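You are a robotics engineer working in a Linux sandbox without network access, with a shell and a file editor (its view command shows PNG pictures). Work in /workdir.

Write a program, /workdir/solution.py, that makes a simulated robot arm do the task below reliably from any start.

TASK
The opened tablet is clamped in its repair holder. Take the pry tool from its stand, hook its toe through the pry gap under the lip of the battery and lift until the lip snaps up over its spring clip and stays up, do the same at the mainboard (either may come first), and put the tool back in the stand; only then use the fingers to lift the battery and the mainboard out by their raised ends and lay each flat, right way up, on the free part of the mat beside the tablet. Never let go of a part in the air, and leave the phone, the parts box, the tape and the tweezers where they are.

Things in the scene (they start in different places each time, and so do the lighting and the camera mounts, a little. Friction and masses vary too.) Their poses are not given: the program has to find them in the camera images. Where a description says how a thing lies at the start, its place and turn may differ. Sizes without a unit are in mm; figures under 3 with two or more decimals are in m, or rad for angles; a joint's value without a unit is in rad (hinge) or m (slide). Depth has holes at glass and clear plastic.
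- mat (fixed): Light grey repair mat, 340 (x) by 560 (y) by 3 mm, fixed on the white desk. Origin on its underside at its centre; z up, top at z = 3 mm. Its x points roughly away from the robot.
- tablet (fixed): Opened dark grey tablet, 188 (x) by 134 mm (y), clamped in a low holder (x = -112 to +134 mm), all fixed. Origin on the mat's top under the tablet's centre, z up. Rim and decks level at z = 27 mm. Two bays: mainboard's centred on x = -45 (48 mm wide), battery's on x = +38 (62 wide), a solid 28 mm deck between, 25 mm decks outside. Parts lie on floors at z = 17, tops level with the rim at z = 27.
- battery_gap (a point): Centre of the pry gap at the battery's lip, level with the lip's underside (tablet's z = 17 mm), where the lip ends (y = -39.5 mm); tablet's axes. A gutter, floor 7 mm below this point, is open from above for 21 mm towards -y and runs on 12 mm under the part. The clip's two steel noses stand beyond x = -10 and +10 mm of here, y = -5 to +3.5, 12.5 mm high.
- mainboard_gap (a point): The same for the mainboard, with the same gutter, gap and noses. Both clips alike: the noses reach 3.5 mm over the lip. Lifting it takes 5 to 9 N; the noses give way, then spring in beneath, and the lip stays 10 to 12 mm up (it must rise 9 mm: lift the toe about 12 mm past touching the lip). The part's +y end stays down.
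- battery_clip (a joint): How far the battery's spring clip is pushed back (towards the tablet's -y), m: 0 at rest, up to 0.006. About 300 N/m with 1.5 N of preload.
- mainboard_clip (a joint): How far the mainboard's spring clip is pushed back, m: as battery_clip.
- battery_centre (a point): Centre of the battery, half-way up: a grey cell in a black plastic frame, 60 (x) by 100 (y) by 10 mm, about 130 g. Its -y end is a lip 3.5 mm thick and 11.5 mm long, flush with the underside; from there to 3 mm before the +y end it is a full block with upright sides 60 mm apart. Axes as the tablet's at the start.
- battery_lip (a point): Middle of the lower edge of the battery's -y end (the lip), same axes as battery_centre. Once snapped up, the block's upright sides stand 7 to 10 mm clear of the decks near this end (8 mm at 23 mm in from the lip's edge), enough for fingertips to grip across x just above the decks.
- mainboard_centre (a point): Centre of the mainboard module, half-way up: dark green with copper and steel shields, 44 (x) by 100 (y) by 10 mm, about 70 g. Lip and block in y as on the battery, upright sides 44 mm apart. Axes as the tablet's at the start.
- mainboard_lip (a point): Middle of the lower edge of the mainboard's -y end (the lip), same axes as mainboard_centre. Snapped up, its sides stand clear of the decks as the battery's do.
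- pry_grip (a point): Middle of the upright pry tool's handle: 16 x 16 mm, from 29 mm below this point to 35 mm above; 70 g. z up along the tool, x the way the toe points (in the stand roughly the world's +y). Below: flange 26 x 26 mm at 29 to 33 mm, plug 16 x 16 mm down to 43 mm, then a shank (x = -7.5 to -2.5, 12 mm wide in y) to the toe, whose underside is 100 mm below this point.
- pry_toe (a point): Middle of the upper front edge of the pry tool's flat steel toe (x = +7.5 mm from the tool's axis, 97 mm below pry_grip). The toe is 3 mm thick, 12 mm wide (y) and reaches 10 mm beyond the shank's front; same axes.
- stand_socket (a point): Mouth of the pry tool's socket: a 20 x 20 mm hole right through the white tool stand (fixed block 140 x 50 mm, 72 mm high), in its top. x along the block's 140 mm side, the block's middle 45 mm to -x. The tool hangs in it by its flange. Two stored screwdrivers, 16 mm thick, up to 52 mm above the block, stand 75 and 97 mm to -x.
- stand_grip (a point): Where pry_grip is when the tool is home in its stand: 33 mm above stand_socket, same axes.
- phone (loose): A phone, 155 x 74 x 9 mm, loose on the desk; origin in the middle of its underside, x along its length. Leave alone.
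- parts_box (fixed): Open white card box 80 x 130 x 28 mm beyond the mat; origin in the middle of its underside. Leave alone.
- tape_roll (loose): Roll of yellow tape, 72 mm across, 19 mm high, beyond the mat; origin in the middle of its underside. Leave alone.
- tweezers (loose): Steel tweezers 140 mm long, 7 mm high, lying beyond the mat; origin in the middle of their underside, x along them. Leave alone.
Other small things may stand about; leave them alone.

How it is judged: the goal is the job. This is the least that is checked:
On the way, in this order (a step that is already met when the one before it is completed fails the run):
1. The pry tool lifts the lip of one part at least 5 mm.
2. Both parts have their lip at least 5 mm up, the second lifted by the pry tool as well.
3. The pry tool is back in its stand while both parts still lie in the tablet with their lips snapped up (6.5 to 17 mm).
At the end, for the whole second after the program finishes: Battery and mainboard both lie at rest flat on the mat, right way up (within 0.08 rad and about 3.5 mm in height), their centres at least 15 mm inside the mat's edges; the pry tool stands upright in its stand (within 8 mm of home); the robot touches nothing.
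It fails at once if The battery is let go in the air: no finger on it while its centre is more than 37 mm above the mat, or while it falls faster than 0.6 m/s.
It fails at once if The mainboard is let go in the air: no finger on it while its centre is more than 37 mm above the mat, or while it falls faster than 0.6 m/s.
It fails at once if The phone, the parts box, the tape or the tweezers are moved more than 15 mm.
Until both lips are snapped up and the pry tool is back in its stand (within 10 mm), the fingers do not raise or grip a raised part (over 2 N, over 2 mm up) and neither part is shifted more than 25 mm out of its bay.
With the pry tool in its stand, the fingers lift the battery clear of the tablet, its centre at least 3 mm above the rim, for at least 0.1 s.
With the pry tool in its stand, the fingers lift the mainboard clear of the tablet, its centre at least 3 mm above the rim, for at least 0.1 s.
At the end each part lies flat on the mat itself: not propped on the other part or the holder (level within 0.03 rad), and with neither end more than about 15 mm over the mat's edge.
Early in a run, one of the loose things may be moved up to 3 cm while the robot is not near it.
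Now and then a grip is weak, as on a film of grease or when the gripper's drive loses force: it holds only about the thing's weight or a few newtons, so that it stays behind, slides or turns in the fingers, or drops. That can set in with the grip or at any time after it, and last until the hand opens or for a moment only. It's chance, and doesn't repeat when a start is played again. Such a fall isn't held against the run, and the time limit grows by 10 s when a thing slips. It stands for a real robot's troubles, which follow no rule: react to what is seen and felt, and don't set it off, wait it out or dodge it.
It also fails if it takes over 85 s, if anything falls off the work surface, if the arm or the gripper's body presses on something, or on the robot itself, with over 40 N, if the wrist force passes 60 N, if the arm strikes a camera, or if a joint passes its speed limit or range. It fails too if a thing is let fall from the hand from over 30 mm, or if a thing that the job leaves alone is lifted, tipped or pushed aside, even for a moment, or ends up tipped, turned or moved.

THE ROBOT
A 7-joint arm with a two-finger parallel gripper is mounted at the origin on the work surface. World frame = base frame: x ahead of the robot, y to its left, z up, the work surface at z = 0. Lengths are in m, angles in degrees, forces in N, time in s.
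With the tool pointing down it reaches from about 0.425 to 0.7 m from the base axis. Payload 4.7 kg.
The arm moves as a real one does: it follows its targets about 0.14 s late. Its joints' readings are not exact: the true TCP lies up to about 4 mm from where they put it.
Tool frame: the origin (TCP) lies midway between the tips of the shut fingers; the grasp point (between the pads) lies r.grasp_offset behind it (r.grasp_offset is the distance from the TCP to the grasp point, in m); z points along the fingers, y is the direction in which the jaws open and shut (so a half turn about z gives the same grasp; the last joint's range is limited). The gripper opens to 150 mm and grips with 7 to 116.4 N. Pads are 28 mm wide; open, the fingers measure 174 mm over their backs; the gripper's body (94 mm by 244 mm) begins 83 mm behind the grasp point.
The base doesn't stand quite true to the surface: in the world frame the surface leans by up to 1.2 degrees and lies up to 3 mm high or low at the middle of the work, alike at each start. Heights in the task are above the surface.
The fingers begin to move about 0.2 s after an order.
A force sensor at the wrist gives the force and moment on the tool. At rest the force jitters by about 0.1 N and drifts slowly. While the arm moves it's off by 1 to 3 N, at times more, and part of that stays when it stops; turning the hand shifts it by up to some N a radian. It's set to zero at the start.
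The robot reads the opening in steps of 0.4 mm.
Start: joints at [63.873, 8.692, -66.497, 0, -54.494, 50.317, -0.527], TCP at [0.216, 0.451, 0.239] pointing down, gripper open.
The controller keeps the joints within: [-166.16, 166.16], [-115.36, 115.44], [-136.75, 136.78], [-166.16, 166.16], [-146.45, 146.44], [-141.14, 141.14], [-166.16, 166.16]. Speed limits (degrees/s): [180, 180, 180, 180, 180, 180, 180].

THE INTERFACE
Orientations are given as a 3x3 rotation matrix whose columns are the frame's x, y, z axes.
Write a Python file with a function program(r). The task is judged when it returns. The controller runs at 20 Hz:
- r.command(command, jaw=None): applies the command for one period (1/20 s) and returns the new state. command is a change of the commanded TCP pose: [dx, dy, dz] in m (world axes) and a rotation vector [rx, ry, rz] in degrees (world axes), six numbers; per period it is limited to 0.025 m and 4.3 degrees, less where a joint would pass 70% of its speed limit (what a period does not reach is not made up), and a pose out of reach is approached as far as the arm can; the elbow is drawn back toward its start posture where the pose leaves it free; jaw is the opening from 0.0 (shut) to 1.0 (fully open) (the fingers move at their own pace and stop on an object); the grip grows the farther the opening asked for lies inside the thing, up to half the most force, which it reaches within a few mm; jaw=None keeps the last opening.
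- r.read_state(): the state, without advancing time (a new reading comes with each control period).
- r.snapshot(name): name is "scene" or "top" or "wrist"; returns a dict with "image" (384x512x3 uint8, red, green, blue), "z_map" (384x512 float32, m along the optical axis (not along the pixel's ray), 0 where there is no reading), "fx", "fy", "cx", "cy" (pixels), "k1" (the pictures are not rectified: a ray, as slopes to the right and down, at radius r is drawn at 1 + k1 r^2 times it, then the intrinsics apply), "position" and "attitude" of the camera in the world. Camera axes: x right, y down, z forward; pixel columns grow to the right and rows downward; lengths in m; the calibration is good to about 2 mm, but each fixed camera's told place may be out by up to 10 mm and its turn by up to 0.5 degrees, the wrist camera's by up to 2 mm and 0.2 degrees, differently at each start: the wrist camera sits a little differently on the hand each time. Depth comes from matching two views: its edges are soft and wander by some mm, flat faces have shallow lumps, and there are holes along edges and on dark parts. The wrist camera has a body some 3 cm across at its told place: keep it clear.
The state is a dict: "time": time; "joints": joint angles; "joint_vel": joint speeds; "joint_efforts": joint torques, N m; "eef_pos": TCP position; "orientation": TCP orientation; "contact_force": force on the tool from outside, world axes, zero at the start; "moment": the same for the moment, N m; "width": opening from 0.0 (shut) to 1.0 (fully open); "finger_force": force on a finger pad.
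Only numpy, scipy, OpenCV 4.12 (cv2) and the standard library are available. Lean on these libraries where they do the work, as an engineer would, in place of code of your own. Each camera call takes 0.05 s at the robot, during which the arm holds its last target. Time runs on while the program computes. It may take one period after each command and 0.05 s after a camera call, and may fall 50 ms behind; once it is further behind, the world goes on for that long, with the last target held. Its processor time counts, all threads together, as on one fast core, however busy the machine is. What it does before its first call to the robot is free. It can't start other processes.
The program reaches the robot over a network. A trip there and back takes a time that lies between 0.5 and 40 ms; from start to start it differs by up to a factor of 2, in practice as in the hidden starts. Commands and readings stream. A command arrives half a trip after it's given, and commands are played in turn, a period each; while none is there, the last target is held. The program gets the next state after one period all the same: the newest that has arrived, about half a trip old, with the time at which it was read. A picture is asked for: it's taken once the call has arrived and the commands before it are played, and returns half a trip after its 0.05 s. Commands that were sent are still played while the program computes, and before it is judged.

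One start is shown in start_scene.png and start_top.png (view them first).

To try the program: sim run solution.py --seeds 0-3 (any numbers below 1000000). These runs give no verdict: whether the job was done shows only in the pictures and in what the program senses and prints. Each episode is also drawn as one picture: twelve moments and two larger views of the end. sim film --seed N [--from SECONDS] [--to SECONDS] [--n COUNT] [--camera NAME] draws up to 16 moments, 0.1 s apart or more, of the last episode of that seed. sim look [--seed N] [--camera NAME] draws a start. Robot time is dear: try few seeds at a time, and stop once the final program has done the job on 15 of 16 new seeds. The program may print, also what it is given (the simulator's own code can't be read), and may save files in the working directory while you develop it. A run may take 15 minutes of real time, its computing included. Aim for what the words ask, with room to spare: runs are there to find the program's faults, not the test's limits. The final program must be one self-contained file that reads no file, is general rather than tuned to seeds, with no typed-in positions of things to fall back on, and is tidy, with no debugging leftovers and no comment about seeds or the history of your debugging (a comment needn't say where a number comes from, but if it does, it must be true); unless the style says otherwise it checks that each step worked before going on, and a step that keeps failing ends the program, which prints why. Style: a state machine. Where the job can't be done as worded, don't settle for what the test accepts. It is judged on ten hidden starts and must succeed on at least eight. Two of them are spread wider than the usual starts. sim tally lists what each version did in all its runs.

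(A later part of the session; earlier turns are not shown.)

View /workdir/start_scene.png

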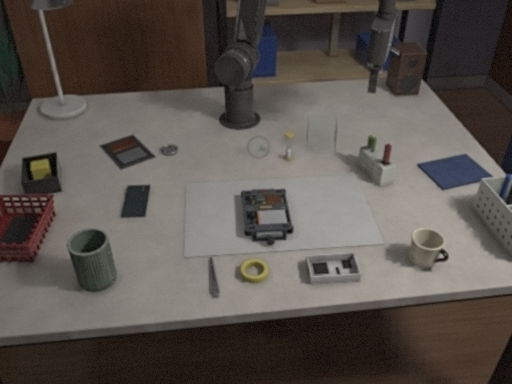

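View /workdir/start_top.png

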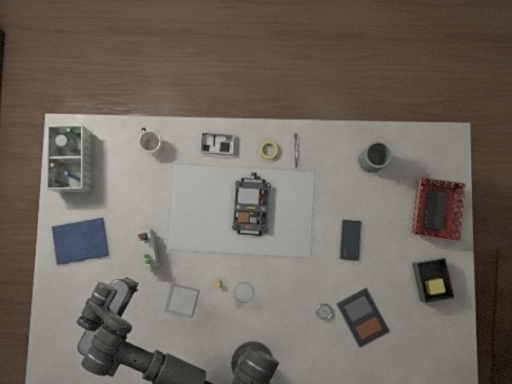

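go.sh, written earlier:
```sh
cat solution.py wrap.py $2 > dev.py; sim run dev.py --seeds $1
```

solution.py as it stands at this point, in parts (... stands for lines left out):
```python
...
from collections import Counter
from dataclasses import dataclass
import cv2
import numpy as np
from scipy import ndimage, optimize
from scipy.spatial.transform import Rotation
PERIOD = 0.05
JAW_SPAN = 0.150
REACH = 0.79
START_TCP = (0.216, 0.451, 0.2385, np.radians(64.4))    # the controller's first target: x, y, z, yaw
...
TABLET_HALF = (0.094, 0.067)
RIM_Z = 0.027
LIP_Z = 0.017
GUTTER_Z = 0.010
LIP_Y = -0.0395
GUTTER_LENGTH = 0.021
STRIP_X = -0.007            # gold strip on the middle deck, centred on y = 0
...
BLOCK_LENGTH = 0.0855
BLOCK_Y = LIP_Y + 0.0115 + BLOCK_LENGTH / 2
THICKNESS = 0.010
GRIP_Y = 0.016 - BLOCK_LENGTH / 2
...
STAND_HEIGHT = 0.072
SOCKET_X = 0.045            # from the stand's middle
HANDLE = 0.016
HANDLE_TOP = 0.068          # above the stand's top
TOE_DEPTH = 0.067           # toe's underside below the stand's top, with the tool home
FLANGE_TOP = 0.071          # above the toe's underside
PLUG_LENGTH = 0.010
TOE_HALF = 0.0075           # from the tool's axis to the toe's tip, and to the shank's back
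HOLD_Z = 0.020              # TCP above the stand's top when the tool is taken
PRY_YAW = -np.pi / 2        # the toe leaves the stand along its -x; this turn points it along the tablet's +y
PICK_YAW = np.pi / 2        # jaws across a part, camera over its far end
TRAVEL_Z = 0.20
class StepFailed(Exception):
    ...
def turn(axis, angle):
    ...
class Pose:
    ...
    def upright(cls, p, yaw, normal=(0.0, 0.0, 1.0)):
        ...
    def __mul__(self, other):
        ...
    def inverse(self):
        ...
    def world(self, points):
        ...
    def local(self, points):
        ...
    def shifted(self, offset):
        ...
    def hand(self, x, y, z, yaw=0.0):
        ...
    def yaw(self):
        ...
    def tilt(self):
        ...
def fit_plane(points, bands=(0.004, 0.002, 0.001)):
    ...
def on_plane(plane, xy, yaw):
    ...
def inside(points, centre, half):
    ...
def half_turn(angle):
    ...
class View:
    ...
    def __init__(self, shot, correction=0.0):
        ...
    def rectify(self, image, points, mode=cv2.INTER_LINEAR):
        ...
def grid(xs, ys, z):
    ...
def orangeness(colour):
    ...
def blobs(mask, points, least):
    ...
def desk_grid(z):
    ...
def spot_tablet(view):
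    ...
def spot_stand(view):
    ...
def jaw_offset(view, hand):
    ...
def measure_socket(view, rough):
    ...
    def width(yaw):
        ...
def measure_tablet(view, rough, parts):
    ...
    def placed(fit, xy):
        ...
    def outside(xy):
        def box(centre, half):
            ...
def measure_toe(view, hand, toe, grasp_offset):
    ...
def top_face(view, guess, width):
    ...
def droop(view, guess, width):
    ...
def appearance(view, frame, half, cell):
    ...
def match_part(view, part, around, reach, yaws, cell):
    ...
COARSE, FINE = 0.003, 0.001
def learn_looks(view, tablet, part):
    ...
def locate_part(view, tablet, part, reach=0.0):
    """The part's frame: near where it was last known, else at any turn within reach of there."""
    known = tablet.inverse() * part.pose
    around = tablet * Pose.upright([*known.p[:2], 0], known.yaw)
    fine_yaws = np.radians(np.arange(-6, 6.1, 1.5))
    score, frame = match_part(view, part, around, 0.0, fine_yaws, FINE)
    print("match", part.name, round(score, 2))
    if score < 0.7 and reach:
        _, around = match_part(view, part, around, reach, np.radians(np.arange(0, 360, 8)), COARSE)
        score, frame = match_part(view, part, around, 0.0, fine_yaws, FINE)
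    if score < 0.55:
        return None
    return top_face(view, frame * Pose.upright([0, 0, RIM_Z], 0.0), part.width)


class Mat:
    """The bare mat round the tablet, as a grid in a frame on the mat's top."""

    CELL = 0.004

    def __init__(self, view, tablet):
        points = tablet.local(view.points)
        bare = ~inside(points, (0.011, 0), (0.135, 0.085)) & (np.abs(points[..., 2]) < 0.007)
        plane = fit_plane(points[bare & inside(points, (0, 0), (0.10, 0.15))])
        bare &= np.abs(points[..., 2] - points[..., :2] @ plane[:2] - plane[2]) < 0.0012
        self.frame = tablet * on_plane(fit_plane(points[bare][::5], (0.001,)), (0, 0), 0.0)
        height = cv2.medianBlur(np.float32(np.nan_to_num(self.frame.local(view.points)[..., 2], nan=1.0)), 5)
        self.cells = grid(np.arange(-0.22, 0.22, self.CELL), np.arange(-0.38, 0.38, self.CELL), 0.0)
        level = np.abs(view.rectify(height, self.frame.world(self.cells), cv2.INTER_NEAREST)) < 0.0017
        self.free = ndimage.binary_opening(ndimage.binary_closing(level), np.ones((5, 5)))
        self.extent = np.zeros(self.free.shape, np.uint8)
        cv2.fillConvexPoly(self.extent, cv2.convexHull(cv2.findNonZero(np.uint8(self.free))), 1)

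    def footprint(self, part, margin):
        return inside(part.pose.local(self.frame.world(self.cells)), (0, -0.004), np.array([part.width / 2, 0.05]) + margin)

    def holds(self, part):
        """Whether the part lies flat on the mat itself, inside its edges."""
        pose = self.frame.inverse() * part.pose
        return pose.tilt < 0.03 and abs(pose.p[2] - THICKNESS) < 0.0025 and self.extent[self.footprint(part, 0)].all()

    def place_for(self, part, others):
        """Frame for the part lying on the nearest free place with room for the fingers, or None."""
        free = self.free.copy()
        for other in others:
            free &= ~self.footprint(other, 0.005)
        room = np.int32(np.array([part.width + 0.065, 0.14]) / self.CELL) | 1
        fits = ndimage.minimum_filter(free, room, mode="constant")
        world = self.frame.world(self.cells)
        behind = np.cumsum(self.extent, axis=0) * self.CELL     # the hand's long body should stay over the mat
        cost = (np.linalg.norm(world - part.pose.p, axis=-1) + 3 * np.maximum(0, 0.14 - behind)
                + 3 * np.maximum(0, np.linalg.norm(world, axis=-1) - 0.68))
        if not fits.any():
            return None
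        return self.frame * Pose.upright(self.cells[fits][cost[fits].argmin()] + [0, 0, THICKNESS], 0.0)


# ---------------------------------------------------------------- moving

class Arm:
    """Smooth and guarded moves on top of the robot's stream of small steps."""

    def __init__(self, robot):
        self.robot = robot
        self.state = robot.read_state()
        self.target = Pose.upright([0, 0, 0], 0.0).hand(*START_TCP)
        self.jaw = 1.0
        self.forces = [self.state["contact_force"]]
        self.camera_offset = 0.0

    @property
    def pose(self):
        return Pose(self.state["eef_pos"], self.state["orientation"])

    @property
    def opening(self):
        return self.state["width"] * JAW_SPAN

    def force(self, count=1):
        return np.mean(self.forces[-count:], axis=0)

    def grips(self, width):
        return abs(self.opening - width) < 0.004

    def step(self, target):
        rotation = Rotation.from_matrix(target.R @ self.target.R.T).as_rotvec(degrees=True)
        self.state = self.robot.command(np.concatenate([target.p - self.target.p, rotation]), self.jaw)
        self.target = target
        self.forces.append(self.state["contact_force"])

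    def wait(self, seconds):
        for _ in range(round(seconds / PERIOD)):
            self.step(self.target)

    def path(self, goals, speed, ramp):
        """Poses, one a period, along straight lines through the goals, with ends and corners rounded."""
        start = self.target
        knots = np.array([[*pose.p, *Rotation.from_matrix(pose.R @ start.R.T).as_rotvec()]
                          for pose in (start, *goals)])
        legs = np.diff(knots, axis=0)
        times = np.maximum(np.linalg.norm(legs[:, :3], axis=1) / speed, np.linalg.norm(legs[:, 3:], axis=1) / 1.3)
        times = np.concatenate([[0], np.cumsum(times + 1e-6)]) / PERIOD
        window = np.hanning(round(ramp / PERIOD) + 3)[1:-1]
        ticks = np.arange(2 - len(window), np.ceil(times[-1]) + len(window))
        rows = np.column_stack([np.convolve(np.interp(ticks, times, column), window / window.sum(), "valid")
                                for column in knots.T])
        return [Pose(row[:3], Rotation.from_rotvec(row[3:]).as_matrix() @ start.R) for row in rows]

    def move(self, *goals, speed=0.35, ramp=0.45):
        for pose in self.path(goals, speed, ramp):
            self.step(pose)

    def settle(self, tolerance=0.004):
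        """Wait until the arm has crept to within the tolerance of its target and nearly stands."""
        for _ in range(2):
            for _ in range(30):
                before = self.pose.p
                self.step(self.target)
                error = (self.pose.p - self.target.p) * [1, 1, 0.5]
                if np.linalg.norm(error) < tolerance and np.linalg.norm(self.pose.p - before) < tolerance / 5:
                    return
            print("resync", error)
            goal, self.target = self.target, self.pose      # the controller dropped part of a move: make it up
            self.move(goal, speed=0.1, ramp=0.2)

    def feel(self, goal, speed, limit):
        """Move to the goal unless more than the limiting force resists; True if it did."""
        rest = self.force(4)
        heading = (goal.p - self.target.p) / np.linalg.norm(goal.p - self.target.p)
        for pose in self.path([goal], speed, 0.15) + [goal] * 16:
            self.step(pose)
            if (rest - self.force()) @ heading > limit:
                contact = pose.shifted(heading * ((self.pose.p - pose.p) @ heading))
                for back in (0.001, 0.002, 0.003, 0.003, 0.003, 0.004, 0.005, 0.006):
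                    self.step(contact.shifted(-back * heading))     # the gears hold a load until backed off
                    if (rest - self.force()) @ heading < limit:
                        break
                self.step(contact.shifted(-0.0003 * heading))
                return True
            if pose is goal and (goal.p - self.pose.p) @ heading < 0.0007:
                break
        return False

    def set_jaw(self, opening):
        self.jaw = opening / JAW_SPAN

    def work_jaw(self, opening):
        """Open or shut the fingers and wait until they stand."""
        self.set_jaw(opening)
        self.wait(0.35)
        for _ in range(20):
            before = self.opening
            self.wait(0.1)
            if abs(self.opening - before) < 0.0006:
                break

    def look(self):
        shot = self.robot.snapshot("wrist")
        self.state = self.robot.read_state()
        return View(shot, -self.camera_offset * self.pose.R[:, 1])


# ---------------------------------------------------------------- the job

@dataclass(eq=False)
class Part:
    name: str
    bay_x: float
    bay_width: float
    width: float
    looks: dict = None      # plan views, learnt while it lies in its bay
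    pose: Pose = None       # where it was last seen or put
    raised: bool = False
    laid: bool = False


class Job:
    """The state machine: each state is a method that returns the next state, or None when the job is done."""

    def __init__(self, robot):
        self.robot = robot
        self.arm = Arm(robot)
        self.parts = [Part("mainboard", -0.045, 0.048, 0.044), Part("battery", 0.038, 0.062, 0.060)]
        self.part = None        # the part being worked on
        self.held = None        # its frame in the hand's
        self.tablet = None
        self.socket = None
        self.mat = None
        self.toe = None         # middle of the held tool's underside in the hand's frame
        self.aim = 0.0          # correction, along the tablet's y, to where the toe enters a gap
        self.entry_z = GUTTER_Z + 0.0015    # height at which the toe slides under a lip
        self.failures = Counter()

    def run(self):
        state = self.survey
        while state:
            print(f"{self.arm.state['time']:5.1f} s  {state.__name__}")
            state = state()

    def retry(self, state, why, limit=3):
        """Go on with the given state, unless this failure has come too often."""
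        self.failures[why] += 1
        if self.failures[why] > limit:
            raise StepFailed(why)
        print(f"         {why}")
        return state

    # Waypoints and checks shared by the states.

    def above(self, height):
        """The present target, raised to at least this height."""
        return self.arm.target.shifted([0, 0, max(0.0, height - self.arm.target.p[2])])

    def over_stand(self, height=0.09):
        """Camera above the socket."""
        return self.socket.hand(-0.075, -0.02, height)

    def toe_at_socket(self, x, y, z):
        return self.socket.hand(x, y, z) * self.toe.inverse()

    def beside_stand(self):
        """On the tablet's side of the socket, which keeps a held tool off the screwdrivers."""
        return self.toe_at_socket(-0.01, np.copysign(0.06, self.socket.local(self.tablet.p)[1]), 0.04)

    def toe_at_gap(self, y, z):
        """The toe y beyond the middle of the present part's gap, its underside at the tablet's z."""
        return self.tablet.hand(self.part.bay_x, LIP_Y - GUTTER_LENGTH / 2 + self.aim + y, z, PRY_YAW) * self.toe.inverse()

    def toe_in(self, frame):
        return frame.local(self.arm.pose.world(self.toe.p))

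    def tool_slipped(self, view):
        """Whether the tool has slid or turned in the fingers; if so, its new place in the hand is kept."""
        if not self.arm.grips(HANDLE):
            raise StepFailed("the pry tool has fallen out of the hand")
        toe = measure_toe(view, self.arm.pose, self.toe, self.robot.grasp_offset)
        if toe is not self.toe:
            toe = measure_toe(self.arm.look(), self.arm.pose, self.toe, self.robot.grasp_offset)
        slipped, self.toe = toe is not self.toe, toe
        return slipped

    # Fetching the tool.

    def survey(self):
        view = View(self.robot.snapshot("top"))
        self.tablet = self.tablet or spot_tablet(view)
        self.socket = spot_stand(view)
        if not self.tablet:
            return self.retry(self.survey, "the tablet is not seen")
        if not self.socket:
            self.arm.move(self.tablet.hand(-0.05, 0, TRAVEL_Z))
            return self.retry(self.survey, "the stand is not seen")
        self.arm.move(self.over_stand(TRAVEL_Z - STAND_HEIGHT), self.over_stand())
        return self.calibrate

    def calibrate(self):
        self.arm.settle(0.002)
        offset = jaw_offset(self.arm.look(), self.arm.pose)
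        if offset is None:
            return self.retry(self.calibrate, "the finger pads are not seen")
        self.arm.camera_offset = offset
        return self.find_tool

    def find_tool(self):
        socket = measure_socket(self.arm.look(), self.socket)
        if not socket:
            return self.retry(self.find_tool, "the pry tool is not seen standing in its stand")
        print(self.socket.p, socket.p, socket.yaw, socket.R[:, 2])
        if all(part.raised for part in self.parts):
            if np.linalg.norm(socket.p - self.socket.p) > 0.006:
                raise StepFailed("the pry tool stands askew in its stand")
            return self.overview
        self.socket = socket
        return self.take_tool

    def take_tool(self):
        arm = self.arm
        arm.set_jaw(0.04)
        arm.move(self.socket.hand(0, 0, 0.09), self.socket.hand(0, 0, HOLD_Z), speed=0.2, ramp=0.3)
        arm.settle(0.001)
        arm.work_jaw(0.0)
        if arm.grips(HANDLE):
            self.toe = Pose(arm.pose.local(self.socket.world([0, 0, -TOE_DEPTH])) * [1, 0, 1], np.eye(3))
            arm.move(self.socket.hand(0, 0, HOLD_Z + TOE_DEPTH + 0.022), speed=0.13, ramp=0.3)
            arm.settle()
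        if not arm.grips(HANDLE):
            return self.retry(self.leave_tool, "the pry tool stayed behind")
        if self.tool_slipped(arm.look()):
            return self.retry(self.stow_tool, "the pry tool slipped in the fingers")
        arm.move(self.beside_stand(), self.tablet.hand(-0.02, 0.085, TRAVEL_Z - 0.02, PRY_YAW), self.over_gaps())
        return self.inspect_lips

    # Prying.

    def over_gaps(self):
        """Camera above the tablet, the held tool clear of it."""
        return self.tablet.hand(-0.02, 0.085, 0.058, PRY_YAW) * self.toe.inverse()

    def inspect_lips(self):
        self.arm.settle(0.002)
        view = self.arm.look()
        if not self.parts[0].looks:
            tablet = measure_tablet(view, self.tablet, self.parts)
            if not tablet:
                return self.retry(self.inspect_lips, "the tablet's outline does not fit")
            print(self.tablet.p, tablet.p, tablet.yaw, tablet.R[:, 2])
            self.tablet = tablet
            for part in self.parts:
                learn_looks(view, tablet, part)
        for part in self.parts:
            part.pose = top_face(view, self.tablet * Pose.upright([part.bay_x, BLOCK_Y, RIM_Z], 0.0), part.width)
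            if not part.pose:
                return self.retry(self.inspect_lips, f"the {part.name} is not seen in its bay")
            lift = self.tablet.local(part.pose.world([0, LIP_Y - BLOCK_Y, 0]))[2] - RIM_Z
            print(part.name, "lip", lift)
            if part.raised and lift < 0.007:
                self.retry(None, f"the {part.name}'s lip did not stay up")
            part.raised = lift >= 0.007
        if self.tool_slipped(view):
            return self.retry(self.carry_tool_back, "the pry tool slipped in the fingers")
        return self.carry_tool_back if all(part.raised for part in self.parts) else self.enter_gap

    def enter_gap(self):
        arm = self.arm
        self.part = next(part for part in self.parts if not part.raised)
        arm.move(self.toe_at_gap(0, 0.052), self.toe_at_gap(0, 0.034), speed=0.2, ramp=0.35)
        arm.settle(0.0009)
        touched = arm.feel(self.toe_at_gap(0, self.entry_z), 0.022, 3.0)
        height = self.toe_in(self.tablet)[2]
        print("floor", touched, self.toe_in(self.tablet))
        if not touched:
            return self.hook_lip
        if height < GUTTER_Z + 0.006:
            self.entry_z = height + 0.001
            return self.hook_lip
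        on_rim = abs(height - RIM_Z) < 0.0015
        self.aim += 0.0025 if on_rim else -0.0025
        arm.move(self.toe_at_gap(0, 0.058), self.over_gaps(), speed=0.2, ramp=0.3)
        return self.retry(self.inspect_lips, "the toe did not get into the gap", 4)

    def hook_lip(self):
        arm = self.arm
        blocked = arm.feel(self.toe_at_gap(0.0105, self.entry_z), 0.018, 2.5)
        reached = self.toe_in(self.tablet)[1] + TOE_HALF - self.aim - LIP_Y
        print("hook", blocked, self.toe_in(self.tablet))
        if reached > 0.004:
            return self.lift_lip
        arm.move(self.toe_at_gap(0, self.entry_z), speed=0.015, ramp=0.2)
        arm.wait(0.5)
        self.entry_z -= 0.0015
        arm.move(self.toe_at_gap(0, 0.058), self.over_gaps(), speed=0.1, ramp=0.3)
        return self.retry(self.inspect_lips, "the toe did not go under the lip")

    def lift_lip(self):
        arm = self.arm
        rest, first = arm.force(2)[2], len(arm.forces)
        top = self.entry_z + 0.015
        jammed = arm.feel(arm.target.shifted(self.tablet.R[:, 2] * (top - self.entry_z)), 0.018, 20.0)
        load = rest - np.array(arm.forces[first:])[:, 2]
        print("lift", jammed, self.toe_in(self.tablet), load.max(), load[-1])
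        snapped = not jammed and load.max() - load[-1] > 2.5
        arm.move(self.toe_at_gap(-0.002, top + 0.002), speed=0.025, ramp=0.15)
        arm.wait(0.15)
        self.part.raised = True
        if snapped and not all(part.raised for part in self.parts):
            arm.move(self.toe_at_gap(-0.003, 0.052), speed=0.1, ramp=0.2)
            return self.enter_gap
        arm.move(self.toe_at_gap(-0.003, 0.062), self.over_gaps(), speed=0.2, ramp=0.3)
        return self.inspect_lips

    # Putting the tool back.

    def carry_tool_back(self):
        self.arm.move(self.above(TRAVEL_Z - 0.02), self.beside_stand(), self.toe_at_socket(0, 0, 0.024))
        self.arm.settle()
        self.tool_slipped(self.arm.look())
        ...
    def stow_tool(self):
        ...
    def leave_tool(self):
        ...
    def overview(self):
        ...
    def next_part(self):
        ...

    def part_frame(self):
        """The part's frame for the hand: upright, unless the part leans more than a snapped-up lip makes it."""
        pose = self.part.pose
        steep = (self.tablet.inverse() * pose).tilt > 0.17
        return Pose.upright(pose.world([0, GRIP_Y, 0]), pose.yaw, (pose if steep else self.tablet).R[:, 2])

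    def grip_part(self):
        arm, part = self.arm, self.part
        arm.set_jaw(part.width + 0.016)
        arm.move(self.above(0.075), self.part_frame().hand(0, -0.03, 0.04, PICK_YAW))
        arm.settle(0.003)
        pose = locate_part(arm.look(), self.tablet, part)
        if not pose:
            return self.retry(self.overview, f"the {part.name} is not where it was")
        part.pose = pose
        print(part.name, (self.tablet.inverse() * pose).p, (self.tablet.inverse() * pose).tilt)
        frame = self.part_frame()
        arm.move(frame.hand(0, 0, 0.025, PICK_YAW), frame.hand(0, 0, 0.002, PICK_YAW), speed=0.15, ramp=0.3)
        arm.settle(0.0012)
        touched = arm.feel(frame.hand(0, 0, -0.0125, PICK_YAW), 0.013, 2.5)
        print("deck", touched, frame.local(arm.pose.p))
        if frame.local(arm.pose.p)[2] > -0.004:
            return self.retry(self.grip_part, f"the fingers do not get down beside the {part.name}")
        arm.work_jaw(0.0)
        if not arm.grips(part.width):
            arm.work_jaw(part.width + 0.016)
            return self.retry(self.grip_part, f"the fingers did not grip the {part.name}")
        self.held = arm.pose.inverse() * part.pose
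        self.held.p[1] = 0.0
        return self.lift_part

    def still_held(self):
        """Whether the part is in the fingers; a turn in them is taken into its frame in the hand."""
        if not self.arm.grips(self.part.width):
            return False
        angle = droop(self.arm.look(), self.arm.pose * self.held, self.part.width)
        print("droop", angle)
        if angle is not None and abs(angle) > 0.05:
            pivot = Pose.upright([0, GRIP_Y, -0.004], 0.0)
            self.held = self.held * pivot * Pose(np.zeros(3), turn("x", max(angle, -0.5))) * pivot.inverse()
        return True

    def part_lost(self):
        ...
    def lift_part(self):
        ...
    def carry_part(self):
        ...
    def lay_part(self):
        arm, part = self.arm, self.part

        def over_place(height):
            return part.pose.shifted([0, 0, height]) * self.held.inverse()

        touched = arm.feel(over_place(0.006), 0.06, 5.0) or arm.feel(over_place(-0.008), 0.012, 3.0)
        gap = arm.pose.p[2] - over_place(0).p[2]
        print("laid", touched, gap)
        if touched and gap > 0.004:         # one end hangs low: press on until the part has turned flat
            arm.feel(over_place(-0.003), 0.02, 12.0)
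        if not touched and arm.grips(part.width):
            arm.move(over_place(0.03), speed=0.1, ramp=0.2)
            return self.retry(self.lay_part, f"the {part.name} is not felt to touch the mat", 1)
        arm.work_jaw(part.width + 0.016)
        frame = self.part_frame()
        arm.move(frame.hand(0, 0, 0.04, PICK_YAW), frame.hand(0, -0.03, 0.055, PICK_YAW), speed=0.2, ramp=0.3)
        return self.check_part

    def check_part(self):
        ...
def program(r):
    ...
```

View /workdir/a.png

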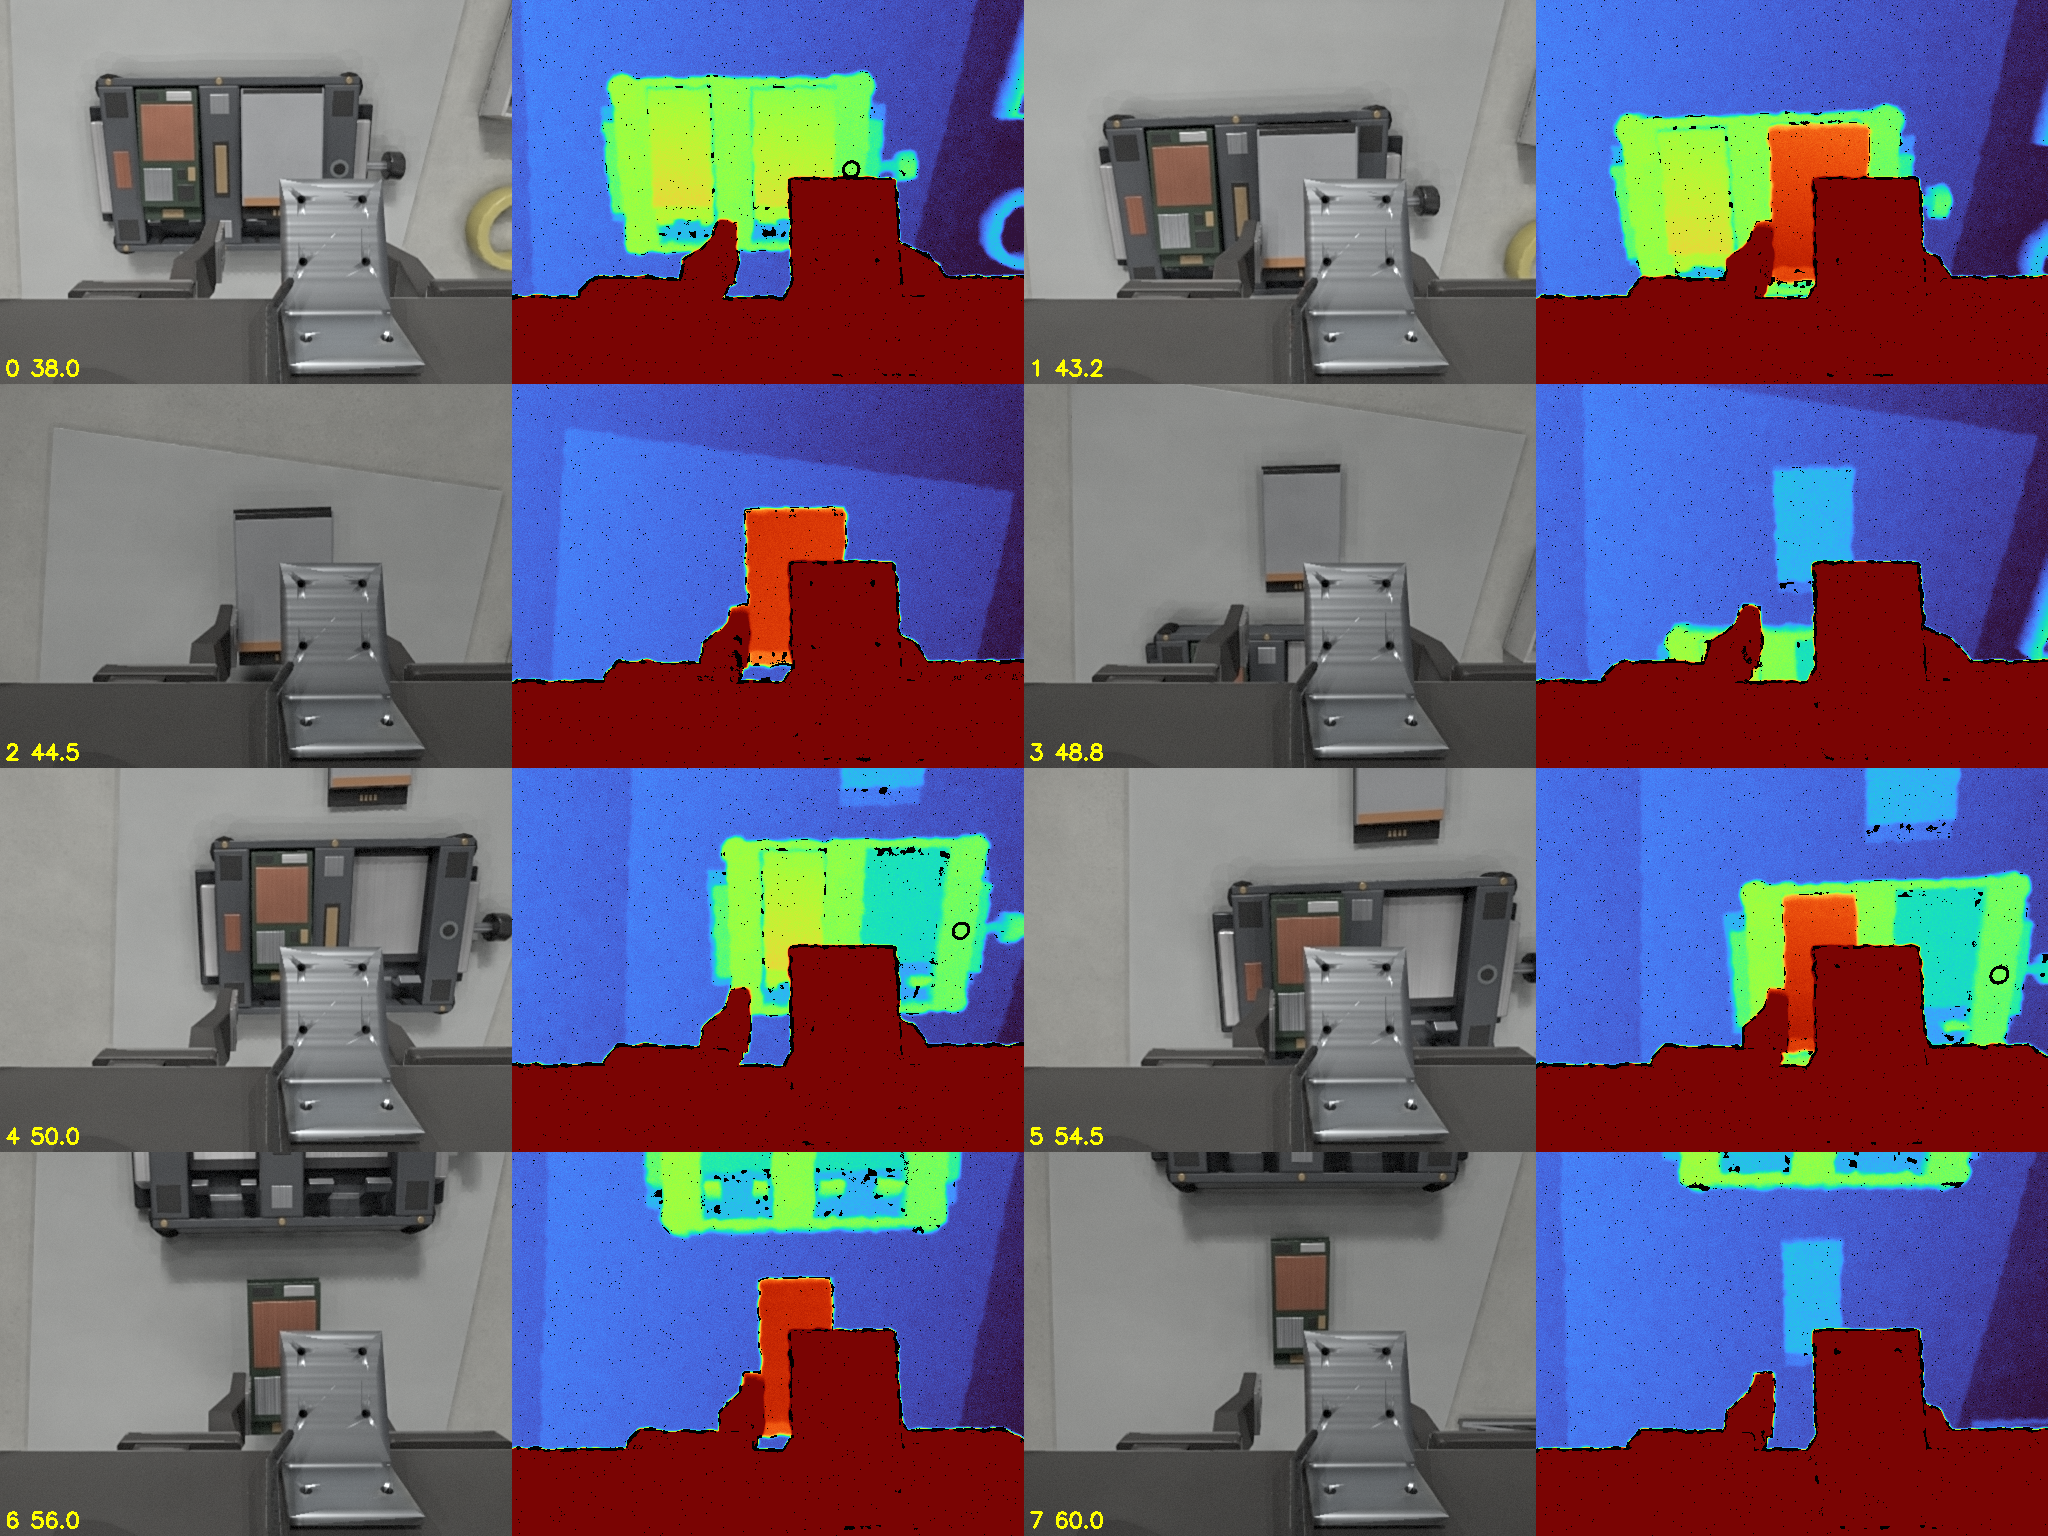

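```bash
cd /workdir; python3 - <<'E'
s=open('solution.py').read()
def rep(a,b):
    global s
    assert s.count(a)==1,a
    s=s.replace(a,b)
a=s.index("                contact = pose.shifted");b=s.index("                return True\n            if pose is goal")
s=s[:a]+"                self.step(pose.shifted(heading * ((self.pose.p - pose.p) @ heading - 0.0005)))\n"+s[b:]
rep("GUTTER_Z + 0.0015 ","GUTTER_Z + 0.0025 ")
a=s.index("        if height < GUTTER_Z + 0.006:");b=s.index("    # Putting the tool back")
s=s[:a]+'''        if height < GUTTER_Z + 0.006:
            self.entry_z = height + 0.0025
        else:                               # on the rim behind the gap, or on the lip or the clip before it
            self.aim += 0.0025 if abs(height - RIM_Z) < 0.0015 else -0.0025
        arm.move(self.toe_at_gap(0, 0.058), self.over_gaps(), speed=0.2, ramp=0.3)
        return self.retry(self.inspect_lips, "the toe did not get into the gap", 4)

    def hook_lip(self):
        arm = self.arm
        rest = arm.force(3)[2]
        blocked = arm.feel(self.toe_at_gap(0.0105, self.entry_z), 0.018, 2.5)
        under = self.toe_in(self.tablet)[1] + TOE_HALF - self.aim - LIP_Y
        print("hook", blocked, self.toe_in(self.tablet), arm.force(3)[2] - rest)
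        if under < 0.004:                   # dragging on the floor, or stopped by the lip's edge
            self.entry_z += 0.0015 if arm.force(3)[2] - rest > 2.0 else -0.0015
            arm.step(Pose(arm.pose.p, arm.target.R))
        return self.lift_lip

    def lift_lip(self):
        arm = self.arm
        first = len(arm.forces)
        top = self.entry_z + 0.014
        rise = top - self.tablet.local(arm.target.world(self.toe.p))[2]
        jammed = arm.feel(arm.target.shifted(self.tablet.R[:, 2] * rise), 0.018, 20.0)
        pull = np.array(arm.forces[first:])[:, 2]
        snapped = not jammed and pull[-1] - pull.min() > 2.0
        print("lift", jammed, self.toe_in(self.tablet), pull[-1] - pull.min())
        arm.feel(self.toe_at_gap(0, min(top, self.toe_in(self.tablet)[2] + 0.001)), 0.022, 4.0)
        print("out", self.toe_in(self.tablet))
        self.part.raised = True
        if snapped and not all(part.raised for part in self.parts):
            arm.move(self.toe_at_gap(0, 0.052), speed=0.1, ramp=0.2)
            return self.enter_gap
        arm.move(self.toe_at_gap(0, 0.066), self.over_gaps(), speed=0.2, ramp=0.3)
        return self.inspect_lips

'''+s[b:]
rep("self.part_frame().hand(0, -0.03, 0.04, PICK_YAW))","self.over_part())")
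rep('''        frame = self.part_frame()
        arm.move(frame.hand(0, 0, 0.04, PICK_YAW), frame.hand(0, -0.03, 0.055, PICK_YAW), speed=0.2, ramp=0.3)''','''        arm.move(arm.target.shifted([0, 0, 0.05]), self.over_part(), speed=0.2, ramp=0.3)''')
rep('''    def grip_part(self):''','''    def over_part(self):
        """Camera above the part."""
        return self.part_frame().hand(0, -0.052, 0.06, PICK_YAW)

    def grip_part(self):''')
rep("arm.settle(0.0012)","arm.settle(0.002)")
rep("abs(pose.p[2] - THICKNESS) < 0.0025","abs(pose.p[2] - THICKNESS) < 0.004")
open('solution.py','w').write(s)
E
sh go.sh 1-3
```

```text
seed 1: ran (58.24 s, 0.34 s of it while the program computed)
  peaks (forces smoothed over 0.04 s; joint_speed as a share of its limit): {'wrist_N': 13.96, 'joint_speed': 0.6}
  printed:
      0.0 s  survey
      3.4 s  calibrate
      4.0 s  find_tool
    [ 0.4762 -0.4416  0.072 ] [ 0.4798 -0.4654  0.0746] 0.212580924176951 [ 0.0148 -0.0063  0.9999]
      4.0 s  take_tool
    toe [0.0003 0.     0.0868] 0.0 0.0874 56 48
     10.5 s  inspect_lips
    [0.4546 0.1058 0.003 ] [0.4735 0.0911 0.0057] -0.035572594370869334 [ 0.0174 -0.0053  0.9998]
    mainboard lip 0.0003391113054480206
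    battery lip 8.963962703823283e-05
    toe [0.0003 0.     0.0868] -0.0011 0.0868 57 34
     11.1 s  enter_gap
    floor False [-0.0451 -0.0499  0.013 ]
     14.3 s  hook_lip
    hook False [-0.0459 -0.0399  0.0112] -0.21533292164705964
     15.1 s  lift_lip
    lift False [-0.0446 -0.0395  0.0261] 4.012379838081352
    out [-0.0433 -0.0495  0.0281]
     17.4 s  enter_gap
    floor False [ 0.0379 -0.0502  0.013 ]
     19.8 s  hook_lip
    hook False [ 0.0362 -0.0401  0.0109] 0.3471563319576785
     20.7 s  lift_lip
    lift False [ 0.0382 -0.0391  0.0259] 3.89954652397357
    out [ 0.0391 -0.0495  0.0281]
     23.7 s  inspect_lips
    mainboard lip 0.011131891229991035
    battery lip 0.011090610639319733
    toe [0.0003 0.     0.0868] -0.0001 0.0877 66 35
     24.1 s  carry_tool_back
    toe [0.0003 0.     0.0868] -0.0002 0.0875 61 45
     26.9 s  stow_tool
    stow [-0.0003 -0.0002 -0.067 ]
     31.6 s  leave_tool
     33.4 s  find_tool
    [ 0.4798 -0.4654  0.0746] [ 0.4786 -0.4646  0.0749] 0.185558753924402 [ 0.015  -0.0064  0.9999]
     33.4 s  overview
    match mainboard 0.97
    match battery 0.96
     35.8 s  next_part
     35.8 s  grip_part
    match battery 0.96
    battery [0.038  0.0137 0.0323] 0.10889767694655175
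    deck True [ 0.0002 -0.0001 -0.01  ]
     40.6 s  lift_part
    droop -0.012318778403820238
     41.7 s  carry_part
    place [0.02   0.144  0.0109]
    droop -0.0073360496268997126
     43.1 s  lay_part
    laid True -0.0008910184138578997
     46.4 s  check_part
    match battery 0.88
    [0.021  0.145  0.0089] 0.0037645366368070673
     46.7 s  next_part
     46.7 s  grip_part
    match mainboard 0.98
    mainboard [-0.045   0.0137  0.0324] 0.10874992492250098
    deck True [ 0.0002 -0.0001 -0.0103]
     50.8 s  lift_part
    droop -0.010570894132190138
     51.8 s  carry_part
    place [-0.068  0.148  0.011]
    droop -0.007544321160057211
     53.2 s  lay_part
    laid True -0.0010631729834951979
     56.6 s  check_part
    match mainboard 0.92
    [-0.0689  0.1491  0.0087] 0.006629364970274782
     56.9 s  next_part
    Done: both parts lie on the mat and the pry tool is in its stand.
    dump d/r_12532.pkl
seed 2: ran (57.51 s, 0.4 s of it while the program computed)
  peaks (forces smoothed over 0.04 s; joint_speed as a share of its limit): {'wrist_N': 14.36, 'joint_speed': 0.56}
  printed:
      0.0 s  survey
      3.3 s  calibrate
      3.9 s  find_tool
    [ 0.5681 -0.4298  0.072 ] [ 0.5588 -0.4261  0.071 ] -0.3752989160366084 [ 0.0149 -0.0044  0.9999]
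      4.0 s  take_tool
    toe [0.     0.     0.0868] 0.0004 0.0868 63 96
      9.5 s  inspect_lips
    [0.5113 0.0156 0.003 ] [0.4999 0.0231 0.003 ] -0.3176886696081279 [ 0.0204 -0.0074  0.9998]
    mainboard lip 0.0002239117398917037
    battery lip 0.0001234717398162187
    toe [0.     0.     0.0868] -0.0006 0.0869 68 81
     10.1 s  enter_gap
    floor False [-0.045  -0.0503  0.013 ]
     13.5 s  hook_lip
    hook False [-0.0458 -0.0402  0.0111] -0.031538150687870914
     14.4 s  lift_lip
    lift False [-0.0444 -0.0395  0.0261] 3.5412133565337998
    out [-0.0436 -0.0494  0.0282]
     16.8 s  enter_gap
    floor False [ 0.038  -0.0502  0.0129]
     19.6 s  hook_lip
    hook False [ 0.0371 -0.0402  0.0108] 0.32003098936665686
     20.5 s  lift_lip
    lift False [ 0.0383 -0.0397  0.026 ] 4.085639500843828
    out [ 0.0392 -0.0496  0.028 ]
     23.6 s  inspect_lips
    mainboard lip 0.0106625144422756
    battery lip 0.0108518294709191
    toe [0.     0.     0.0868] 0.0006 0.0865 61 88
     24.1 s  carry_tool_back
    toe [0.     0.     0.0868] 0.0009 0.0871 59 95
     26.6 s  stow_tool
    stow [ 0.0006 -0.0001 -0.0671]
     31.0 s  leave_tool
     32.9 s  find_tool
    [ 0.5588 -0.4261  0.071 ] [ 0.5592 -0.4253  0.0711] -0.3814535835723524 [ 0.0149 -0.0045  0.9999]
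     33.0 s  overview
    match mainboard 0.97
    match battery 0.98
     34.9 s  next_part
     34.9 s  grip_part
    match battery 0.97
    battery [0.037  0.0128 0.0325] 0.10782475026784681
    deck True [ 0.0003  0.0006 -0.0078]
     40.1 s  lift_part
    droop -0.005745631614644158
     41.2 s  carry_part
    place [0.024  0.144  0.0098]
    droop -0.004596738709418713
     42.5 s  lay_part
    laid True 0.00022537265104667723
     45.7 s  check_part
    match battery 0.92
    [0.023  0.144  0.0102] 0.001653332355610606
     46.2 s  next_part
     46.2 s  grip_part
    match mainboard 0.98
    mainboard [-0.045   0.0128  0.0322] 0.10913940174776707
    deck True [ 0.0002  0.     -0.008 ]
     50.2 s  lift_part
    droop -0.003737372849396901
     51.2 s  carry_part
    place [-0.068   0.148   0.0094]
    droop 0.0012337245473766996
     52.6 s  lay_part
    laid True 0.00013084390179595763
     55.8 s  check_part
    match mainboard 0.94
    [-0.068   0.148   0.0102] 0.0029115769264866733
     56.1 s  next_part
    Done: both parts lie on the mat and the pry tool is in its stand.
    dump d/r_08045.pkl
seed 3: ran (54.58 s, 0.33 s of it while the program computed)
  peaks (forces smoothed over 0.04 s; joint_speed as a share of its limit): {'wrist_N': 14.35, 'joint_speed': 0.43}
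  printed:
      0.0 s  survey
      1.8 s  calibrate
      2.4 s  find_tool
    [0.4702 0.3563 0.072 ] [0.4616 0.3714 0.0734] -0.3451137022250102 [ 0.0204 -0.0046  0.9998]
      2.5 s  take_tool
    toe [ 0.0002 -0.      0.087 ] -0.0005 0.087 64 95
      8.1 s  inspect_lips
    [ 0.5956 -0.129   0.003 ] [ 0.6018 -0.1115  0.0022] -0.19443617399508697 [ 0.0132 -0.0102  0.9999]
    mainboard lip 0.00043431284077551785
    battery lip 0.00017077104262107345
    toe [ 0.0002 -0.      0.087 ] -0.0003 0.0872 60 95
      8.7 s  enter_gap
    floor False [-0.0451 -0.0503  0.0131]
     11.5 s  hook_lip
    hook False [-0.045  -0.0401  0.0115] 0.39039636490613905
     12.4 s  lift_lip
    lift False [-0.0446 -0.0396  0.0259] 3.185541657532438
    out [-0.0447 -0.0498  0.0278]
     14.6 s  enter_gap
    floor False [ 0.0379 -0.0498  0.013 ]
     17.1 s  hook_lip
    hook False [ 0.0381 -0.04    0.0114] -0.0539144180303015
     17.9 s  lift_lip
    lift False [ 0.0375 -0.0392  0.0261] 5.050538030794855
    out [ 0.0384 -0.0495  0.0281]
     21.0 s  inspect_lips
    mainboard lip 0.010888121075314363
    battery lip 0.010869146145063204
    toe [ 0.0002 -0.      0.087 ] 0.0009 0.0885 32 92
     21.4 s  carry_tool_back
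    toe [ 0.0002 -0.      0.087 ] 0.0011 0.0847 34 82
     23.6 s  stow_tool
    stow [ 0.0001 -0.0001 -0.067 ]
     27.6 s  leave_tool
     29.5 s  find_tool
    [0.4616 0.3714 0.0734] [0.4622 0.3723 0.0734] -0.3630600103769207 [ 0.0203 -0.0052  0.9998]
     29.6 s  overview
    match mainboard 0.9
    match battery 0.97
     31.8 s  next_part
     31.8 s  grip_part
    match battery 0.94
    battery [0.038  0.0157 0.0322] 0.1146194049532064
    deck True [ 0.0001 -0.0002 -0.0086]
     36.8 s  lift_part
    droop -0.003581913026946153
     37.9 s  carry_part
    place [0.036  0.148  0.0096]
    droop -0.002383362820190978
     39.4 s  lay_part
    laid True -7.103059990005989e-05
     42.5 s  check_part
    match battery 0.92
    [0.036  0.147  0.0095] 0.0043000984203043205
     43.0 s  next_part
     43.0 s  grip_part
    match mainboard 0.91
    mainboard [-0.045   0.0158  0.0325] 0.1133544965500685
    deck True [ 0.0002 -0.0003 -0.0089]
     47.0 s  lift_part
    droop -0.004009954437842275
     48.1 s  carry_part
    place [-0.056   0.148   0.0099]
    droop -0.0010860545419722155
     49.4 s  lay_part
    laid True -7.125820745756267e-05
     52.6 s  check_part
    match mainboard 0.9
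    [-0.056   0.148   0.0095] 0.006522531478914704
     53.2 s  next_part
    Done: both parts lie on the mat and the pry tool is in its stand.
    dump d/r_06694.pkl
seed 1 drawn, picture: /workdir/pics/film_30_1.png
seed 2 drawn, picture: /workdir/pics/film_30_2.png
seed 3 drawn, picture: /workdir/pics/film_30_3.png
3 run
```

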